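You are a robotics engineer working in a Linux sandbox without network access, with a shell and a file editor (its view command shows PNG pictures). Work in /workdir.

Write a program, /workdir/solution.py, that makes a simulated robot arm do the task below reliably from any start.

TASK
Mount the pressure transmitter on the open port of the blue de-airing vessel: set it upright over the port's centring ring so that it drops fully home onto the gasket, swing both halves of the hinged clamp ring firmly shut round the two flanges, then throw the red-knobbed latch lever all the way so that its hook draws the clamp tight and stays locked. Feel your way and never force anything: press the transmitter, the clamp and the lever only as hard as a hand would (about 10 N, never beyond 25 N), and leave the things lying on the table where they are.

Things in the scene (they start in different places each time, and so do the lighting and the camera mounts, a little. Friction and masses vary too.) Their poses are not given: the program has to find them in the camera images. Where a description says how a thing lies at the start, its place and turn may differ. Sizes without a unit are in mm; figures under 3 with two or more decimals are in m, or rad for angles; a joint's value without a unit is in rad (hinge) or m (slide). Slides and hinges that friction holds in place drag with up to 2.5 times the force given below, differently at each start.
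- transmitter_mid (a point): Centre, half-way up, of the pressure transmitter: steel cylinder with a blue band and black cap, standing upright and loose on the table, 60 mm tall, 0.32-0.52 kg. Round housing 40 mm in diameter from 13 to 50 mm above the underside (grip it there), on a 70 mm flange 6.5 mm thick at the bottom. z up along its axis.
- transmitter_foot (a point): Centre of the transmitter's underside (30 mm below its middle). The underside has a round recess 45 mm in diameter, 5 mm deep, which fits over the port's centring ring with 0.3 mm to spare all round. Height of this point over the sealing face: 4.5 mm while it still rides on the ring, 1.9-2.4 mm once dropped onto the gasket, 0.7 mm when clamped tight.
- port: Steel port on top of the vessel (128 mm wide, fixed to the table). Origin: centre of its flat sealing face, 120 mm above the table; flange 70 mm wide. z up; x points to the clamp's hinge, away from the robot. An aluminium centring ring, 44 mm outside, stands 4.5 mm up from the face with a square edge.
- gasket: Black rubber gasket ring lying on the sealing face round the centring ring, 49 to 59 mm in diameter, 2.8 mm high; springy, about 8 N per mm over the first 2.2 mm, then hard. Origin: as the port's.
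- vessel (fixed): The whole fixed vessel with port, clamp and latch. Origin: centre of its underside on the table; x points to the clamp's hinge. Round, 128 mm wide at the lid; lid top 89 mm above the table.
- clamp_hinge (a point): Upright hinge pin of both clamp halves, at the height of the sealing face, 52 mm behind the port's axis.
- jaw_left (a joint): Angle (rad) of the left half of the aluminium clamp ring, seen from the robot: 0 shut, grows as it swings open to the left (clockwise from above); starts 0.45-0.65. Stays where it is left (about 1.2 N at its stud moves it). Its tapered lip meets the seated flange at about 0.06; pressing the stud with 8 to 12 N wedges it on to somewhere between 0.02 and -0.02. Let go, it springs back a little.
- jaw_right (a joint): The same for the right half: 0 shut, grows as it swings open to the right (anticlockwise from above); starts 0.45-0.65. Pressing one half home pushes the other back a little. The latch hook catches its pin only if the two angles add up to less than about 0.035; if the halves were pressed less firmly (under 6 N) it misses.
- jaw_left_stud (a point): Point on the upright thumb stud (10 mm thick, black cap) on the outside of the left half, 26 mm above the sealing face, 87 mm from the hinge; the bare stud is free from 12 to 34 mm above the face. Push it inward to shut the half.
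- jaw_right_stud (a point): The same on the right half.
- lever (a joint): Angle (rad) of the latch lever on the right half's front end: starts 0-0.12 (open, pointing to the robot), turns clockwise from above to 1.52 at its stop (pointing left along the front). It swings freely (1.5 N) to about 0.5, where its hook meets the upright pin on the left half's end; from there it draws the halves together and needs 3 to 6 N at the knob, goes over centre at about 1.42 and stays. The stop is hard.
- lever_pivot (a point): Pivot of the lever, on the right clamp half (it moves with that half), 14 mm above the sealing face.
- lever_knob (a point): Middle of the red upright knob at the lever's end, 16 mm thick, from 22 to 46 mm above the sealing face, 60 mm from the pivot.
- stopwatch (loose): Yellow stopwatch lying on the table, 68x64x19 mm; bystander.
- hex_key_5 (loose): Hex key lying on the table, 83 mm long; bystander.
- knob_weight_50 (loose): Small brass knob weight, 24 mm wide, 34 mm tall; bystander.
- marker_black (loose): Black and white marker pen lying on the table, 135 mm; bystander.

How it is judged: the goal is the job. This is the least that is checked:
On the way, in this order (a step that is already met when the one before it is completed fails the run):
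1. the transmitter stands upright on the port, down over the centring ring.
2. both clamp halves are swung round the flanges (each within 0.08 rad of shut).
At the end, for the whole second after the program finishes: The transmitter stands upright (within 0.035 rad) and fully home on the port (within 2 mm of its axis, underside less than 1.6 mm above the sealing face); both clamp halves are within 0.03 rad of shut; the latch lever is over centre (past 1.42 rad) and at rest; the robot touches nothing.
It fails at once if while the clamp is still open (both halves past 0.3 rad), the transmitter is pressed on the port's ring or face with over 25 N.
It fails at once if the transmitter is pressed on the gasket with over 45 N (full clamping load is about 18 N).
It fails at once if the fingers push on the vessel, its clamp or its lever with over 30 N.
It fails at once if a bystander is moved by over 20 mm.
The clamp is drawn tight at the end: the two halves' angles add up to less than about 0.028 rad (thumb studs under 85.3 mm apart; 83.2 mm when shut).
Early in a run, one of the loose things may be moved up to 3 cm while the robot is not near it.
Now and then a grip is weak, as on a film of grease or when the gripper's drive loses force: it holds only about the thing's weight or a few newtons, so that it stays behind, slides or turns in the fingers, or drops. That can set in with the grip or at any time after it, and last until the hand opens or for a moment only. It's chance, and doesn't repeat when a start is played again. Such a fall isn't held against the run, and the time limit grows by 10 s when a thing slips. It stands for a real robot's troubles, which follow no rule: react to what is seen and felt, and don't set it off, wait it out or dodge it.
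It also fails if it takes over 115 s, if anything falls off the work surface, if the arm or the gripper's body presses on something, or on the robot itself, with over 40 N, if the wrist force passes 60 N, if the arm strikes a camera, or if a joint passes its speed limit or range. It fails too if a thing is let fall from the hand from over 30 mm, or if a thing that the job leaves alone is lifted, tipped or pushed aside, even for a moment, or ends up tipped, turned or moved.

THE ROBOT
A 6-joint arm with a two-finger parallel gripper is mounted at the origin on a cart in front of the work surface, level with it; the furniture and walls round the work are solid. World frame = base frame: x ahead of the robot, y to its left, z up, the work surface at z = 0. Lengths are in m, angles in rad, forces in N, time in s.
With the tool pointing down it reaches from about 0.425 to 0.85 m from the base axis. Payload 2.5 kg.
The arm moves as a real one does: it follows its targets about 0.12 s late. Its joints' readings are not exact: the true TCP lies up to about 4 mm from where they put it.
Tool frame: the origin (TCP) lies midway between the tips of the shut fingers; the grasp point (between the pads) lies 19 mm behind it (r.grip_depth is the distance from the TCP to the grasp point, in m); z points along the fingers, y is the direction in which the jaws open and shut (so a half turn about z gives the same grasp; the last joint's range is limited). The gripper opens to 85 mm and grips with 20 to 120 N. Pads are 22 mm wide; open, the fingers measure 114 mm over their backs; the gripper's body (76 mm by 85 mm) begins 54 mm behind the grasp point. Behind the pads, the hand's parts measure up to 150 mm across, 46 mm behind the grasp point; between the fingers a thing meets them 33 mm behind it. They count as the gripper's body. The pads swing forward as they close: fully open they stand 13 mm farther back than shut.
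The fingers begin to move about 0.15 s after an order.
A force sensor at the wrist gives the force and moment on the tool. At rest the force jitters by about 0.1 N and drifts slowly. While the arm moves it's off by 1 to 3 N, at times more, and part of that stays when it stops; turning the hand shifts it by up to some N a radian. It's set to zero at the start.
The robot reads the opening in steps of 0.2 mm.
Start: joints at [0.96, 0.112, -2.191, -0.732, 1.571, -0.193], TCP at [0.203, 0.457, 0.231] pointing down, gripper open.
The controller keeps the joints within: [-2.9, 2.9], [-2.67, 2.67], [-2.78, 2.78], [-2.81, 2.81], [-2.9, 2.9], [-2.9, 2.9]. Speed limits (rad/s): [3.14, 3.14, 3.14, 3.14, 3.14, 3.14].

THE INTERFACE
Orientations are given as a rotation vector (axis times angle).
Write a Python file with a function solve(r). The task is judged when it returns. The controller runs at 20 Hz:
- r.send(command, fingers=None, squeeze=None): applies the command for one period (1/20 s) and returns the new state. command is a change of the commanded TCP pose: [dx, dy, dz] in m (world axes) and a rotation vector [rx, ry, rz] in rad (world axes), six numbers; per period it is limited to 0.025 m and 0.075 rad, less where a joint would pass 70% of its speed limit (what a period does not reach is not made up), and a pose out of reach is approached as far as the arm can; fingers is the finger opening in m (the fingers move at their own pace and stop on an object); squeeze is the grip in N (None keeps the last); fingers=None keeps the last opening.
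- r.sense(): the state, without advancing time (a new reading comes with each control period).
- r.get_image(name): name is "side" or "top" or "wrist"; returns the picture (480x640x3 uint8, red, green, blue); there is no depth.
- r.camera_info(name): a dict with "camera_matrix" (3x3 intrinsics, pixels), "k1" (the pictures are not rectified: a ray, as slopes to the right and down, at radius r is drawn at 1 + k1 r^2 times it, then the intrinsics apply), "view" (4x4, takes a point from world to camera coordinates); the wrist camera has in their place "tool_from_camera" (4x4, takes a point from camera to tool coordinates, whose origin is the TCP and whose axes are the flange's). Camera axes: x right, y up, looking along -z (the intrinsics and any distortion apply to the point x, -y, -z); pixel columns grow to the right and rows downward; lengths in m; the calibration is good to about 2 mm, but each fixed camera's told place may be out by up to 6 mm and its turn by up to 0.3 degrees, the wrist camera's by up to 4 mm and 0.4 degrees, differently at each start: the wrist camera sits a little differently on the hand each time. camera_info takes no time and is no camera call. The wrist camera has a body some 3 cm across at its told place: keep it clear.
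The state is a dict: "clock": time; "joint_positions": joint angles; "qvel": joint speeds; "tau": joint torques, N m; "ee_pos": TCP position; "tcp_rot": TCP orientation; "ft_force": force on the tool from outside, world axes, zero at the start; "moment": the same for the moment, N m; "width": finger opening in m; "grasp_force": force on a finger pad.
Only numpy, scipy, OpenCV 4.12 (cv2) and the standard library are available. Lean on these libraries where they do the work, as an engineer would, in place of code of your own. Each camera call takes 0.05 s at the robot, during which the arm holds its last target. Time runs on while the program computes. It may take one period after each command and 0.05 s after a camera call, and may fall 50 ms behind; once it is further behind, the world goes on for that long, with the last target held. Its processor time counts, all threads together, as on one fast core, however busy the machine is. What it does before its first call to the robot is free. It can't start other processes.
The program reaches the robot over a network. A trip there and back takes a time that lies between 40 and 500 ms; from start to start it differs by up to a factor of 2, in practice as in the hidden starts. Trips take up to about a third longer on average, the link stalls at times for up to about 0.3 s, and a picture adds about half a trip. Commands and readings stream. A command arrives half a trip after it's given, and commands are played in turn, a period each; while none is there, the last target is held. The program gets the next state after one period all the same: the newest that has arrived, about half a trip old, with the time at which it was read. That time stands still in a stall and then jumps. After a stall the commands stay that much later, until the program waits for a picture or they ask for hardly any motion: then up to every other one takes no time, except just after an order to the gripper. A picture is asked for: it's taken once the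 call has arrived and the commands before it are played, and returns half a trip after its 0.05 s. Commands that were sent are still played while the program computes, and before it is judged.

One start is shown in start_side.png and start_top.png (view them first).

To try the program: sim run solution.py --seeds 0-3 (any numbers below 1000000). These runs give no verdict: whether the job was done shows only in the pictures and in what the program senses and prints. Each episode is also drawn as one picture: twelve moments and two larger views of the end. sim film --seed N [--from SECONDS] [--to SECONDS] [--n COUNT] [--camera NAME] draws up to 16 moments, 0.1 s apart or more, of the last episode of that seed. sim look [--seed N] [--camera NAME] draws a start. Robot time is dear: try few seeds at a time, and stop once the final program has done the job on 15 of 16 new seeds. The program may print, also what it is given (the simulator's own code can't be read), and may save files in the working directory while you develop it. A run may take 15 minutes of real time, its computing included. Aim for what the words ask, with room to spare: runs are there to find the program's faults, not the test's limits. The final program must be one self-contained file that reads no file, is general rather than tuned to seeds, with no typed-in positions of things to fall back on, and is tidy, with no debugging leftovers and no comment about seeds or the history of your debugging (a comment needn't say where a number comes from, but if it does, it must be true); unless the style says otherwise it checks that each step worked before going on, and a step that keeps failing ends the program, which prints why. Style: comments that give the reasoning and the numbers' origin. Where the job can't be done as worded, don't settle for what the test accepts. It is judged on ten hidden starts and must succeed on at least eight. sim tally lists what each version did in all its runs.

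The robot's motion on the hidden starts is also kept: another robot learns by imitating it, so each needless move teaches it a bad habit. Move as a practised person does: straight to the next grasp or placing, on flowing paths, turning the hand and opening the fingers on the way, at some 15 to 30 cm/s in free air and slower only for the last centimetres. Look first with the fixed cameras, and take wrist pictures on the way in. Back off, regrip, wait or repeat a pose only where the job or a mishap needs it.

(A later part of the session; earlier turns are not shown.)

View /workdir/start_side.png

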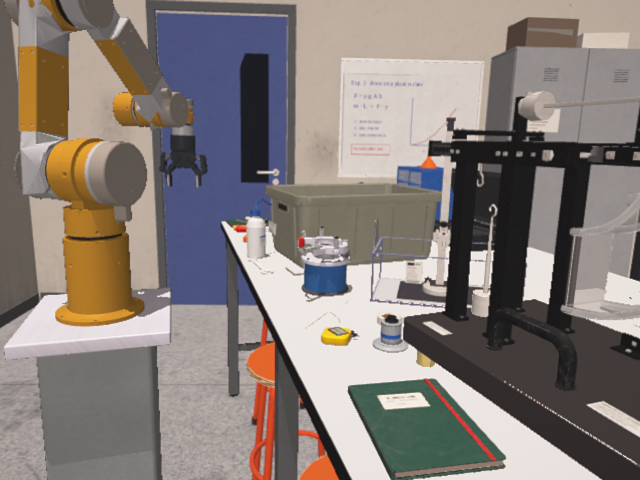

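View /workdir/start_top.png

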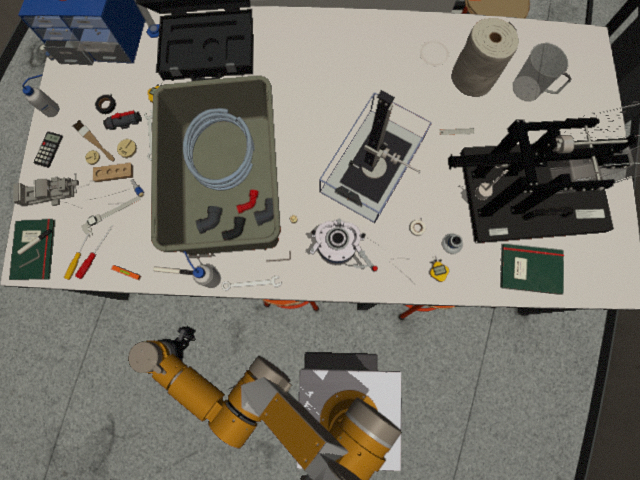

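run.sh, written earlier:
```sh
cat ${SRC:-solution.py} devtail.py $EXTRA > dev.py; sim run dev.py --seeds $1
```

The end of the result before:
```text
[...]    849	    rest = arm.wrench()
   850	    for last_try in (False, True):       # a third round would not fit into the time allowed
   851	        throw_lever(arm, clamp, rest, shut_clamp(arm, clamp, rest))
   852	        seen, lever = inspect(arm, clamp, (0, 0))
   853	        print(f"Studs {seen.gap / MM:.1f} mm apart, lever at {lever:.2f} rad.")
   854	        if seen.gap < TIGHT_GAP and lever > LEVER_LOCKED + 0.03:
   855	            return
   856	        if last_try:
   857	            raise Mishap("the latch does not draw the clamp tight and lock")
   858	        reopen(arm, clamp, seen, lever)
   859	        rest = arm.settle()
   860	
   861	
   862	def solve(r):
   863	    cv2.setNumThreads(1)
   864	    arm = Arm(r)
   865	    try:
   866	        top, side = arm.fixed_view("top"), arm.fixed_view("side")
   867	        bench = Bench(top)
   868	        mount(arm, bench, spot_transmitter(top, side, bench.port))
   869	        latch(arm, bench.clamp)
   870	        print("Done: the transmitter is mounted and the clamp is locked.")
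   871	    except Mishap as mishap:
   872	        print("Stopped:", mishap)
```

```bash
cd /workdir && cat devtail.py run.sh lg.py inj_weak.py inj_aim.py; ls -t d/*.pkl | head -5; python3 lg.py d3179 17 30 2 | head -150
```

```bash
cd /workdir && sim tally | tail -40
```

```text

import pickle as _pk, sys as _sys, time as _tm, hashlib as _hl
_solve=solve; _ev=[]
def _trace(name):
    f=globals()[name]
    def g(*a,**k):
        t=_tm.process_time(); o=f(*a,**k); _ev.append((name,_R.r.sense()['clock'],_tm.process_time()-t,o)); return o
    globals()[name]=g
for _n in ('fit_port','find_transmitter','find_studs','camera_shift','spot_transmitter','spot_knob'): _trace(_n)
class _Rec:
    def __init__(s,r): s.r=r; s.log=[]; s.ims=[]; s.grip_depth=r.grip_depth
    def sense(s): return s.r.sense()
    def camera_info(s,n): return s.r.camera_info(n)
    def get_image(s,n):
        im=s.r.get_image(n); s.ims.append((n,im,s.r.sense(),len(s.log))); return im
    def send(s,c,fingers=None,squeeze=None):
        st=s.r.send(c,fingers=fingers,squeeze=squeeze); f=_sys._getframe(1); pos=f.f_locals['pos']; names=[]
        while f: names.append(f.f_code.co_name); f=f.f_back
        s.log.append((names[1:4],np.array(pos),st,fingers)); return st
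def solve(r):
    global _R; _R=R=_Rec(r); np.set_printoptions(precision=2,suppress=True,linewidth=200)
    info={n:r.camera_info(n) for n in('top','side','wrist')}
    try: _solve(R)
    finally:
        for n,t,c,o in _ev:
            if n=='find_transmitter' and o: print('%5.1f %.2f'%(t,c),n,o[0]*1e3,o[1].as_rotvec()*1e3)
            elif n in ('fit_port','camera_shift'): print('%5.1f %.2f'%(t,c),n,np.ravel(o)*1e3)
        seg={}
        for n,p,st,f in R.log:
            k=next((x for x in n if x in('seat','let_go','grasp','carry','shut_clamp','throw_lever','open_lever','set_down')),'-'); k+='*'*(n[0]=='press'); seg.setdefault(k,[]).append(st)
        print(' '.join('%s %.1fs %.0fN|'%(k,len(v)/20,max(np.linalg.norm(x['ft_force']) for x in v)) for k,v in seg.items()))
        if 'seat' in seg: print('seat end F',seg['seat'][-1]['ft_force'],'qmax',np.abs([l[2]['joint_positions'] for l in R.log]).max(0))
        k=_hl.md5(R.ims[0][1].tobytes()).hexdigest()[:5]; print('log',k)
        _pk.dump(dict(info=info,log=R.log,ims=R.ims,ev=_ev),open(f'/workdir/d/r_{k}.pkl','wb'))
VERB=''
cat ${SRC:-solution.py} devtail.py $EXTRA > dev.py; sim run dev.py --seeds $1
import pickle,sys,numpy as np,cv2
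from solution import *
np.set_printoptions(precision=2,suppress=True,linewidth=200)
d=pickle.load(open(f'd/r_{sys.argv[1]}.pkl','rb')); t0,t1=map(float,sys.argv[2:4]); k=int(sys.argv[4]) if len(sys.argv)>4 else 1
for i,(n,p,s,f) in enumerate(d['log']):
    if t0<=s['clock']<=t1 and i%k==0: print('%.2f'%s['clock'],'/'.join(n[:2]),p*1e3,s['ee_pos']*1e3,'F',s['ft_force'],'M',(s['moment']*1e3).round(),'w%.1f g%.0f'%(s['width']*1e3,s['grasp_force']),'yaw%.2f'%heading(Rotation.from_rotvec(s['tcp_rot']).apply([1,0,0])))
ims=[i[1][...,::-1] for i in d['ims']]; ims+=[ims[0]*0]*(-len(ims)%3)
cv2.imwrite('m.png',np.vstack([np.hstack(ims[i:i+3]) for i in range(0,len(ims),3)]))
_sc=shut_clamp; _cnt=[0]
def shut_clamp(arm,clamp,rest):
    _cnt[0]+=1
    if _cnt[0]>1: return _sc(arm,clamp,rest)
    pl,pp=Push.legs,Push.press
    Push.legs=lambda s,a,b,v: pl(s,a,b-.1,v); Push.press=lambda s,arm,rest,a,**k:(arm.settle(),a-.05)[1]
    try: return _sc(arm,clamp,rest)
    finally: Push.legs,Push.press=pl,pp
_insp=inspect
def inspect(*a):
    o=_insp(*a); print('seen',o[0].opening,o[1]); return o
_seat=seat
def seat(arm,port,foot,tilt):
    a=float(np.random.default_rng().uniform(0,6.28)); print('inject',unit(a)*1.2); return _seat(arm,port+1.2*MM*unit(a),foot,tilt)
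d/r_d3179.pkl
d/r_c7630.pkl
d/r_f974b.pkl
d/r_ec991.pkl
d/r_98938.pkl
17.01 seat/place [575.45 -67.07 149.66] [576.1  -67.5  150.56] F [ 1.48 -1.19  1.69] M [-295. -426.   12.] w38.4 g46 yaw0.35
17.09 seat/place [575.45 -67.07 149.55] [576.1  -67.5  150.43] F [ 1.2  -1.31  2.63] M [-328. -407.   20.] w38.4 g47 yaw0.35
17.17 seat/place [575.45 -67.07 149.46] [576.11 -67.49 150.34] F [ 1.16 -1.18  3.24] M [-334. -355.   19.] w38.4 g47 yaw0.35
17.28 seat/place [575.45 -67.07 149.38] [576.12 -67.48 150.22] F [ 0.85 -1.49  4.07] M [-368. -329.    6.] w38.4 g47 yaw0.35
17.41 seat/place [575.52 -67.11 149.31] [576.12 -67.48 150.09] F [ 0.79 -1.58  5.15] M [-418. -307.   17.] w38.4 g47 yaw0.35
17.47 seat/place [575.64 -67.2  149.26] [576.13 -67.48 150.04] F [ 0.73 -1.52  5.62] M [-412. -266.   14.] w38.4 g47 yaw0.35
17.62 seat/place [575.75 -67.3  149.22] [576.15 -67.48 149.97] F [ 0.05 -1.33  6.16] M [-370. -152.   14.] w38.4 g47 yaw0.35
17.72 seat/place [575.86 -67.4  149.19] [576.16 -67.47 149.92] F [-0.39 -1.27  6.69] M [-356.  -67.   11.] w38.4 g47 yaw0.35
17.82 seat/place [575.97 -67.5  149.16] [576.17 -67.48 149.84] F [-0.7  -1.1   7.42] M [-338.    1.   18.] w38.4 g47 yaw0.35
17.91 seat/place [576.09 -67.59 149.15] [576.18 -67.48 149.76] F [-1.07 -1.11  7.96] M [-309.   40.    9.] w38.4 g47 yaw0.35
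18.00 seat/place [576.21 -67.68 149.15] [576.19 -67.48 149.69] F [-1.2  -1.08  8.59] M [-292.   93.    6.] w38.4 g47 yaw0.35
18.08 seat/place [576.34 -67.76 149.16] [576.19 -67.48 149.63] F [-1.36 -1.09  9.07] M [-292.  137.   10.] w38.4 g47 yaw0.35
18.18 seat/place [576.47 -67.84 149.17] [576.2  -67.48 149.56] F [-1.88 -0.94  9.54] M [-287.  191.   17.] w38.4 g47 yaw0.35
18.27 seat/place [576.6  -67.91 149.2 ] [576.26 -67.47 149.49] F [-3.05 -0.66 10.34] M [-184.  481.    2.] w38.4 g47 yaw0.35
18.43 seat/place [576.73 -67.98 149.23] [576.32 -67.47 149.45] F [-4.36 -0.44 10.92] M [-98. 747.  11.] w38.4 g47 yaw0.35
18.50 seat/place [576.88 -68.02 149.28] [576.36 -67.47 149.42] F [-5.09 -0.11 11.27] M [-44. 911.  13.] w38.4 g47 yaw0.35
18.57 seat/place [577.02 -68.06 149.33] [576.39 -67.48 149.4 ] F [-5.74  0.1  11.64] M [ -10. 1061.   10.] w38.4 g47 yaw0.35
18.73 seat/place [577.16 -68.11 149.39] [576.5  -67.47 149.35] F [-7.97  0.59 12.61] M [ 151. 1533.    3.] w38.4 g48 yaw0.35
18.82 seat/place [577.31 -68.12 149.47] [576.55 -67.47 149.32] F [-9.05  0.91 12.92] M [ 220. 1772.    0.] w38.4 g48 yaw0.35
18.90 seat/place [577.46 -68.13 149.55] [576.58 -67.47 149.31] F [-9.54  1.14 13.36] M [ 251. 1863.   -5.] w38.4 g48 yaw0.35
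19.02 seat/place [577.61 -68.13 149.63] [576.63 -67.47 149.27] F [-10.4    1.22  13.85] M [ 312. 2038.   -0.] w38.4 g48 yaw0.35
19.09 seat/place [577.76 -68.11 149.73] [576.66 -67.47 149.27] F [-10.73   1.17  14.  ] M [ 330. 2129.    8.] w38.4 g48 yaw0.35
19.18 seat/place [577.9  -68.06 149.83] [576.69 -67.48 149.25] F [-11.41   1.18  14.24] M [ 378. 2237.   -3.] w38.4 g48 yaw0.35
19.27 seat/place [578.04 -68.   149.93] [576.72 -67.47 149.24] F [-11.62   1.54  14.32] M [ 405. 2350.    2.] w38.4 g48 yaw0.35
19.36 seat/place [578.17 -67.93 150.04] [576.76 -67.48 149.23] F [-12.13   1.61  14.59] M [ 443. 2457.   10.] w38.4 g48 yaw0.35
19.52 seat/place [578.3  -67.85 150.15] [576.79 -67.49 149.21] F [-12.98   1.78  14.83] M [ 482. 2629.   17.] w38.4 g48 yaw0.35
19.62 seat/place [578.42 -67.77 150.26] [576.8  -67.49 149.21] F [-13.57   1.83  15.06] M [ 498. 2734.   12.] w38.4 g48 yaw0.35
19.71 seat/place [578.55 -67.69 150.38] [576.82 -67.49 149.21] F [-14.18   1.99  15.12] M [ 532. 2833.    8.] w38.4 g48 yaw0.35
19.82 seat/place [578.69 -67.62 150.49] [576.83 -67.48 149.2 ] F [-14.47   1.7   15.27] M [ 441. 2918.    3.] w38.4 g48 yaw0.35
19.90 seat/place [578.82 -67.57 150.62] [576.85 -67.46 149.2 ] F [-14.85   1.36  15.13] M [ 394. 2975.    6.] w38.4 g48 yaw0.35
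20.02 seat/place [578.96 -67.51 150.74] [576.86 -67.46 149.2 ] F [-15.44   1.21  15.21] M [ 353. 3077.   -4.] w38.4 g48 yaw0.35
20.11 seat/place [579.1  -67.45 150.86] [576.88 -67.45 149.2 ] F [-15.91   1.03  15.3 ] M [ 308. 3169.   -9.] w38.4 g48 yaw0.35
20.23 seat/place [579.25 -67.41 150.98] [576.9  -67.44 149.2 ] F [-16.6    0.9   15.44] M [ 270. 3300.   21.] w38.4 g48 yaw0.35
20.31 seat/place [579.39 -67.37 151.1 ] [576.92 -67.44 149.2 ] F [-16.98   0.73  15.65] M [ 239. 3389.   14.] w38.4 g48 yaw0.35
20.41 seat/place [579.53 -67.33 151.23] [576.92 -67.43 149.2 ] F [-17.5    0.79  15.77] M [ 224. 3487.   29.] w38.4 g48 yaw0.35
20.51 seat/place [579.68 -67.3  151.36] [576.94 -67.43 149.2 ] F [-18.12   0.45  15.94] M [ 187. 3610.   14.] w38.4 g48 yaw0.35
20.62 seat/place [579.83 -67.27 151.49] [576.96 -67.43 149.2 ] F [-18.91   0.42  16.09] M [ 168. 3738.   45.] w38.4 g48 yaw0.35
20.73 seat/place [579.98 -67.24 151.62] [576.97 -67.43 149.19] F [-19.53   0.41  16.27] M [ 142. 3856.   45.] w38.4 g48 yaw0.35
20.79 seat/place [580.12 -67.21 151.76] [576.99 -67.42 149.2 ] F [-19.95   0.29  16.39] M [ 133. 3941.   47.] w38.4 g48 yaw0.35
20.86 seat/place [580.27 -67.19 151.9 ] [577.   -67.42 149.2 ] F [-20.37   0.31  16.7 ] M [ 118. 4033.   46.] w38.4 g48 yaw0.35
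21.01 seat/place [580.34 -67.18 151.97] [577.01 -67.42 149.19] F [-21.12   0.13  16.89] M [ 127. 4185.   47.] w38.4 g48 yaw0.35
21.12 seat/place [580.49 -67.15 152.12] [577.03 -67.42 149.2 ] F [-21.92   0.26  17.07] M [ 134. 4327.   52.] w38.4 g48 yaw0.35
21.23 seat/place [580.64 -67.13 152.27] [577.04 -67.42 149.2 ] F [-22.33   0.36  17.13] M [ 139. 4396.   55.] w38.4 g48 yaw0.35
21.32 seat/place [580.79 -67.11 152.42] [577.04 -67.41 149.19] F [-22.83   0.29  17.46] M [ 138. 4492.   38.] w38.4 g48 yaw0.35
21.43 seat/place [580.94 -67.09 152.58] [577.06 -67.42 149.2 ] F [-23.71   0.26  17.9 ] M [ 139. 4660.   62.] w38.4 g48 yaw0.35
21.52 let_go/place [581.01 -67.08 152.66] [577.07 -67.41 149.2 ] F [-24.37   0.46  18.1 ] M [ 143. 4787.   55.] w38.4 g48 yaw0.35
21.60 let_go/place [581.01 -67.08 152.66] [577.08 -67.41 149.19] F [-24.86   0.44  18.24] M [ 154. 4903.   48.] w38.4 g48 yaw0.35
21.70 let_go/place [581.01 -67.08 152.66] [577.09 -67.42 149.19] F [-25.44   0.44  18.72] M [ 147. 5040.   65.] w38.4 g48 yaw0.35
21.81 wrist_view/place [581.01 -67.08 152.66] [577.11 -67.41 149.2 ] F [-26.42   0.58  19.06] M [ 163. 5184.   47.] w38.4 g48 yaw0.35
21.91 wrist_view/place [581.01 -67.08 152.66] [577.12 -67.41 149.21] F [-26.6    0.58  19.04] M [ 154. 5225.   55.] w38.4 g48 yaw0.35
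22.53 glide/shut_clamp [581.01 -67.08 152.94] [580.84 -66.83 151.46] F [-0.18 -0.13 -0.17] M [-19.  -3.  -2.] w58.0 g0 yaw0.35
22.62 glide/shut_clamp [581.01 -67.08 156.96] [580.93 -66.88 151.75] F [-0.35 -0.28 -0.09] M [-17.   3.   7.] w58.0 g0 yaw0.35
22.73 glide/shut_clamp [581.01 -67.08 167.94] [581.06 -66.95 152.08] F [-0.27 -0.36 -0.25] M [-15.  18.   8.] w58.0 g0 yaw0.35
22.81 glide/shut_clamp [581.04 -66.96 182.54] [581.1  -66.96 152.23] F [-0.49 -0.36 -0.13] M [-13.   4.  -8.] w58.0 g0 yaw0.35
22.89 glide/shut_clamp [581.61 -64.45 194.97] [581.29 -67.06 153.38] F [-0.2  -0.06 -0.65] M [-15.   2.   3.] w58.0 g0 yaw0.35
23.01 glide/shut_clamp [583.22 -55.3  200.76] [580.63 -66.89 159.76] F [ 0.01  0.09 -1.06] M [-7.  4. -1.] w58.0 g0 yaw0.35
23.12 glide/shut_clamp [584.91 -40.22 200.91] [581.35 -67.05 175.44] F [-0.31 -1.59 -0.19] M [-15.  10.   0.] w58.0 g0 yaw0.35
23.23 glide/shut_clamp [585.97 -23.38 199.63] [582.32 -66.43 191.16] F [-1.25 -0.92  0.08] M [-35.  11.   4.] w58.0 g0 yaw0.35
23.32 glide/shut_clamp [586.84  -6.85 197.87] [583.81 -60.63 199.98] F [-0.16 -1.    0.08] M [-54.  14.  17.] w57.5 g0 yaw0.36
23.41 glide/shut_clamp [587.48   5.44 192.46] [584.98 -49.84 202.14] F [ 0.15 -0.05  0.25] M [13.  1. -0.] w46.1 g0 yaw0.36
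23.47 glide/shut_clamp [587.75  10.66 181.27] [585.01 -44.31 201.72] F [-0.36 -0.83 -0.47] M [-92.  22.  10.] w37.3 g0 yaw0.37
23.62 glide/shut_clamp [587.84  12.91 169.51] [586.23 -23.21 200.03] F [ 0.77 -0.55 -0.24] M [-170.   15.    5.] w13.5 g0 yaw0.40
23.70 glide/shut_clamp [587.95  15.86 161.17] [587.04 -11.69 199.82] F [-0.15  0.34  0.16] M [-191.   19.   15.] w2.2 g0 yaw0.41
23.82 glide/shut_clamp [587.38  18.5  155.13] [588.47   3.23 194.8 ] F [-0.66 -0.06 -0.34] M [-276.   47.   15.] w0.0 g0 yaw0.43
23.93 glide/shut_clamp [584.19  18.35 151.88] [588.87   9.25 183.45] F [ 0.41 -0.48 -0.7 ] M [-350.   17.    7.] w0.0 g0 yaw0.43
24.03 glide/shut_clamp [578.55  15.24 151.21] [588.48  12.46 171.14] F [-0.37  0.22 -1.06] M [-400.   14.   -0.] w0.0 g0 yaw0.43
24.12 glide/shut_clamp [572.51  11.   151.08] [588.21  14.66 162.33] F [-1.16 -0.57 -0.98] M [-406.   15.   15.] w0.0 g0 yaw0.43
24.23 glide/shut_clamp [566.76   6.26 150.87] [587.63  17.47 156.04] F [ 0.17 -0.12 -1.26] M [-368.  -10.   -2.] w0.0 g0 yaw0.45
24.32 glide/shut_clamp [561.48   1.16 150.59] [584.45  17.55 152.1 ] F [0.19 0.09 0.04] M [-341.    9.   -0.] w0.0 g0 yaw0.51
24.42 glide/shut_clamp [557.78  -2.81 150.35] [579.57  15.78 150.2 ] F [ 3.75  2.1  -1.61] M [ -67. -706. -293.] w0.0 g2 yaw0.59
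24.52 glide/shut_clamp [556.49  -4.27 150.26] [574.36  12.53 150.73] F [ 2.55  2.25 -1.62] M [  90. -407. -152.] w0.0 g1 yaw0.71
24.63 settle/<lambda> [556.41  -4.37 150.25] [567.64   7.32 150.59] F [ 1.53  2.5  -0.85] M [ 182. -326. -109.] w0.0 g1 yaw0.85
24.72 settle/<lambda> [556.41  -4.37 150.25] [563.29   3.36 150.44] F [ 1.45  3.39 -1.43] M [ 229. -293.  -91.] w0.0 g1 yaw0.94
24.82 settle/<lambda> [556.41  -4.37 150.25] [559.44  -0.52 150.29] F [ 0.91  2.8  -1.5 ] M [ 209. -319.  -74.] w0.0 g1 yaw1.03
24.93 settle/<lambda> [556.41  -4.37 150.25] [557.55  -2.66 150.17] F [ 0.67  2.4  -0.9 ] M [ 265. -266.  -61.] w0.0 g1 yaw1.07
25.01 settle/<lambda> [556.41  -4.37 150.25] [557.16  -3.31 150.08] F [ 0.72  2.66 -0.17] M [ 344. -170.  -40.] w-0.0 g1 yaw1.08
25.13 settle/<lambda> [556.41  -4.37 150.25] [556.92  -3.71 150.04] F [0.45 3.02 0.01] M [ 366. -135.  -33.] w-0.0 g1 yaw1.08
25.22 glide/shut_clamp [556.73  -4.   150.27] [556.83  -3.85 150.04] F [ 0.67  3.03 -0.2 ] M [ 369. -148.  -33.] w-0.0 g1 yaw1.08
25.32 glide/shut_clamp [558.1   -2.41 151.58] [556.75  -3.95 150.05] F [ 0.65  2.84 -0.1 ] M [ 349. -162.  -45.] w-0.0 g1 yaw1.08
25.43 glide/shut_clamp [559.58  -0.69 158.11] [556.7   -4.02 150.05] F [ 0.77  2.77 -0.19] M [ 355. -158.  -44.] w-0.0 g1 yaw1.08
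25.52 glide/shut_clamp [560.04  -0.17 169.51] [556.69  -4.03 150.05] F [ 0.84  2.72 -0.3 ] M [ 349. -177.  -42.] w-0.0 g1 yaw1.08
25.62 glide/shut_clamp [560.05  -0.16 181.43] [556.89  -3.86 150.18] F [0.19 0.73 0.15] M [-36. -84.  -7.] w0.0 g1 yaw1.06
25.73 glide/shut_clamp [560.38  -1.12 192.31] [557.75  -2.58 152.36] F [ 0.28 -0.17 -1.31] M [-235.   18.   10.] w0.0 g0 yaw1.02
25.80 glide/shut_clamp [562.66  -7.78 199.36] [558.75  -1.92 157.45] F [-0.55 -0.78 -1.48] M [-238.   14.   -8.] w0.0 g0 yaw0.99
25.93 glide/shut_clamp [567.64 -22.34 201.11] [560.56  -1.68 173.57] F [ 0.32 -0.12 -0.07] M [-225.   31.    1.] w0.0 g0 yaw0.89
25.99 glide/shut_clamp [573.76 -40.24 200.63] [560.58  -1.61 180.5 ] F [0.26 0.24 0.91] M [-204.   56.    4.] w0.0 g0 yaw0.83
26.07 glide/shut_clamp [579.95 -58.34 200.03] [560.83  -2.15 188.9 ] F [ 0.06 -0.01 -0.24] M [-201.   95.   -2.] w0.0 g0 yaw0.75
26.23 glide/shut_clamp [586.14 -76.43 199.42] [563.34  -8.75 199.32] F [ 0.45  0.68 -0.4 ] M [-127.  137.    6.] w0.0 g0 yaw0.60
26.31 glide/shut_clamp [592.33 -94.52 198.81] [567.69 -19.53 202.98] F [ 0.52 -0.08  0.91] M [-113.  135.    9.] w0.0 g0 yaw0.51
26.41 glide/shut_clamp [ 598.52 -112.61  198.21] [570.44 -30.74 201.87] F [-0.48 -0.06 -2.03] M [-167.  214.   11.] w0.0 g0 yaw0.44
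26.53 glide/shut_clamp [ 604.62 -130.4   197.35] [576.86 -47.69 202.53] F [ 0.42 -1.34  2.26] M [-133.  161.    9.] w0.0 g0 yaw0.32
26.63 glide/shut_clamp [ 609.42 -143.88  193.01] [581.86 -64.99 200.46] F [-0.29  0.36 -0.56] M [-91. 224.   3.] w0.0 g0 yaw0.21
26.73 glide/shut_clamp [ 611.84 -149.23  182.47] [587.6  -81.58 199.9 ] F [-1.26 -0.9  -1.45] M [-78. 223.   6.] w0.0 g0 yaw0.10
26.82 glide/shut_clamp [ 613.33 -150.2   170.72] [593.79 -99.7  199.2 ] F [-0.48 -0.89 -0.41] M [-51. 232.  10.] w0.0 g0 yaw-0.02
26.89 glide/shut_clamp [ 615.3  -151.04  162.1 ] [ 597.91 -111.77  198.74] F [1.28 0.52 0.7 ] M [-29. 251.  24.] w0.0 g0 yaw-0.09
27.02 glide/shut_clamp [ 616.41 -151.7   155.72] [ 605.51 -133.43  197.45] F [-0.01 -0.74  0.2 ] M [-29. 242.   6.] w0.0 g0 yaw-0.24
27.09 glide/shut_clamp [ 613.46 -151.19  152.19] [ 609.23 -143.2   194.34] F [ 0.97 -1.21  0.11] M [-26. 231.  -9.] w0.0 g0 yaw-0.32
27.23 glide/shut_clamp [ 606.71 -149.29  151.27] [ 612.23 -151.13  179.07] F [-0.39  0.59 -0.12] M [ 60. 266.   6.] w0.0 g0 yaw-0.44
27.32 glide/shut_clamp [ 599.22 -146.54  150.97] [ 613.32 -151.69  169.22] F [-0.36 -0.08 -0.05] M [111. 267.  11.] w0.0 g0 yaw-0.47
27.43 glide/shut_clamp [ 591.99 -143.17  150.67] [ 615.51 -152.63  159.79] F [ 0.04 -0.77 -1.  ] M [ 90. 248.   9.] w0.0 g0 yaw-0.49
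27.51 glide/shut_clamp [ 585.07 -139.2   150.36] [ 615.62 -152.74  155.36] F [-0.41 -0.3   0.12] M [ 87. 243.  -1.] w0.0 g0 yaw-0.51
27.62 glide/shut_clamp [ 579.1  -135.17  150.09] [ 612.66 -151.5   152.8 ] F [ 0.54 -0.68  0.67] M [ 72. 195.  11.] w0.0 g0 yaw-0.55
27.73 glide/shut_clamp [ 575.86 -132.77  149.93] [ 605.45 -148.95  151.65] F [ 1.41 -1.09 -1.06] M [-169. -156.  -14.] w0.0 g1 yaw-0.62
27.82 glide/shut_clamp [ 575.21 -132.26  149.9 ] [ 598.89 -146.64  151.85] F [ 0.69 -2.79 -0.68] M [-318.  -69.  -58.] w0.0 g1 yaw-0.67
27.93 settle/<lambda> [ 575.21 -132.26  149.9 ] [ 591.1  -143.29  151.65] F [ 0.71 -2.44 -1.34] M [-276. -106.  -41.] w0.0 g1 yaw-0.74
28.02 settle/<lambda> [ 575.21 -132.26  149.9 ] [ 585.46 -140.34  151.48] F [ 0.49 -1.56 -1.82] M [-282.  -94.  -40.] w0.0 g1 yaw-0.79
28.09 settle/<lambda> [ 575.21 -132.26  149.9 ] [ 581.2  -137.65  151.44] F [-0.09 -2.42 -0.88] M [-306.  -27.  -54.] w0.0 g1 yaw-0.83
28.22 settle/<lambda> [ 575.21 -132.26  149.9 ] [ 577.35 -134.85  151.43] F [ 0.26 -2.18 -0.62] M [-323.  -14.  -58.] w0.0 g1 yaw-0.87
28.32 settle/<lambda> [ 575.21 -132.26  149.9 ] [ 576.44 -134.11  151.15] F [ 0.42 -2.43  1.16] M [-395.  -47.  -71.] w0.0 g1 yaw-0.88
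28.43 settle/<lambda> [ 575.21 -132.26  149.9 ] [ 576.21 -133.81  150.92] F [ 0.43 -2.59  2.51] M [-431.  -81.  -59.] w0.0 g1 yaw-0.88
28.51 settle/<lambda> [ 575.21 -132.26  149.9 ] [ 575.97 -133.25  150.47] F [ 0.48 -2.55  2.29] M [-385. -101.  -61.] w0.0 g1 yaw-0.88
28.62 glide/throw_lever [ 575.59 -132.57  149.92] [ 575.72 -132.78  150.09] F [ 0.62 -2.34  1.86] M [-380. -110.  -57.] w0.0 g1 yaw-0.88
28.71 glide/throw_lever [ 575.94 -133.87  150.01] [ 575.63 -132.63  149.95] F [ 0.6  -2.29  2.08] M [-375. -104.  -49.] w0.0 g1 yaw-0.88
28.83 glide/throw_lever [ 570.74 -135.36  150.15] [ 575.54 -132.47  149.81] F [ 0.5  -2.25  2.05] M [-385. -125.  -45.] w0.0 g1 yaw-0.88
28.90 glide/throw_lever [ 558.15 -136.01  150.27] [ 575.54 -132.47  149.81] F [ 0.47 -2.31  2.09] M [-377.  -95.  -49.] w0.0 g1 yaw-0.88
29.01 glide/throw_lever [ 543.21 -136.31  150.39] [ 575.57 -132.42  149.82] F [ 0.61 -2.47  1.91] M [-370. -129.  -51.] w0.0 g1 yaw-0.87
29.09 glide/throw_lever [ 528.21 -136.6   150.5 ] [ 575.61 -132.49  149.86] F [ 1.68 -0.71  1.32] M [-103. -186.   -2.] w0.0 g1 yaw-0.86
29.22 glide/throw_lever [ 513.22 -136.89  150.62] [ 568.47 -134.27  149.3 ] F [ 1.94 -1.59  0.87] M [-134. -299.   -6.] w0.0 g1 yaw-0.86
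29.33 glide/throw_lever [ 498.22 -137.19  150.73] [ 552.12 -134.71  148.4 ] F [-1.82 -0.88 -1.12] M [ 53. 158.  16.] w0.0 g0 yaw-0.89
29.41 glide/throw_lever [ 483.38 -137.41  150.85] [ 541.4  -135.19  149.22] F [0.53 0.85 0.08] M [ 22. 112.  16.] w0.0 g0 yaw-0.91
29.53 glide/throw_lever [ 470.92 -136.63  150.94] [ 522.72 -135.7   149.72] F [-0.82 -0.62 -0.46] M [ 15. 100.  13.] w0.0 g0 yaw-0.94
29.62 glide/throw_lever [ 463.42 -133.7   150.97] [ 508.92 -136.09  149.94] F [-0.5  -0.61  0.01] M [19. 75.  9.] w0.0 g0 yaw-0.97
29.73 glide/throw_lever [ 459.27 -129.23  150.98] [ 492.62 -136.58  150.19] F [-1.73  0.07  1.19] M [12. 42. 17.] w0.0 g0 yaw-1.00
29.82 glide/throw_lever [ 455.94 -124.26  150.98] [ 480.06 -136.62  150.59] F [-0.78 -1.52  0.62] M [-18.  58.  18.] w0.0 g0 yaw-1.04
29.93 glide/throw_lever [ 453.1  -119.01  150.98] [ 469.54 -135.53  150.99] F [ 0.98 -1.2  -0.81] M [-280. -389.    2.] w-0.0 g1 yaw-1.09
```

```text
versions 1-6: 6 runs
version 7, dev.py: 1 runs, on seeds 1; peak wrist force 36 N, highest fall 0 mm, largest shift of a thing to be left alone 0 mm
version 8, dev.py: 4 runs, on seeds 1-4; peak wrist force 25 N, highest fall 0 mm, largest shift of a thing to be left alone 0 mm
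version 9, dev.py: 4 runs, on seeds 2-5; peak wrist force 12 N, highest fall 0 mm, largest shift of a thing to be left alone 0 mm
version 10, dev.py: 6 runs, on seeds 23,25,27,61,78-79; peak wrist force 61 N, highest fall 0 mm, largest shift of a thing to be left alone 0 mm
version 11, dev.py: 1 runs, on seeds 27; peak wrist force 12 N, highest fall 0 mm, largest shift of a thing to be left alone 0 mm
version 12, dev.py: 2 runs, on seeds 6-7; peak wrist force 11 N, highest fall 0 mm, largest shift of a thing to be left alone 0 mm
version 13, dev.py: 1 runs, on seeds 8; peak wrist force 11 N, highest fall 0 mm, largest shift of a thing to be left alone 0 mm
version 14, dev.py: 1 runs, on seeds 9; peak wrist force 18 N, highest fall 0 mm, largest shift of a thing to be left alone 0 mm
version 15, dev.py: 1 runs, on seeds 10; peak wrist force 12 N, highest fall 0 mm, largest shift of a thing to be left alone 0 mm
version 16, dev.py: 1 runs, on seeds 11; peak wrist force 12 N, highest fall 6 mm, largest shift of a thing to be left alone 0 mm
version 17, dev.py: 1 runs, on seeds 12; peak wrist force 14 N, highest fall 0 mm, largest shift of a thing to be left alone 0 mm
version 18, dev.py: 1 runs, on seeds 9; peak wrist force 33 N, highest fall 0 mm, largest shift of a thing to be left alone 0 mm
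The program as it stands hasn't run.
```

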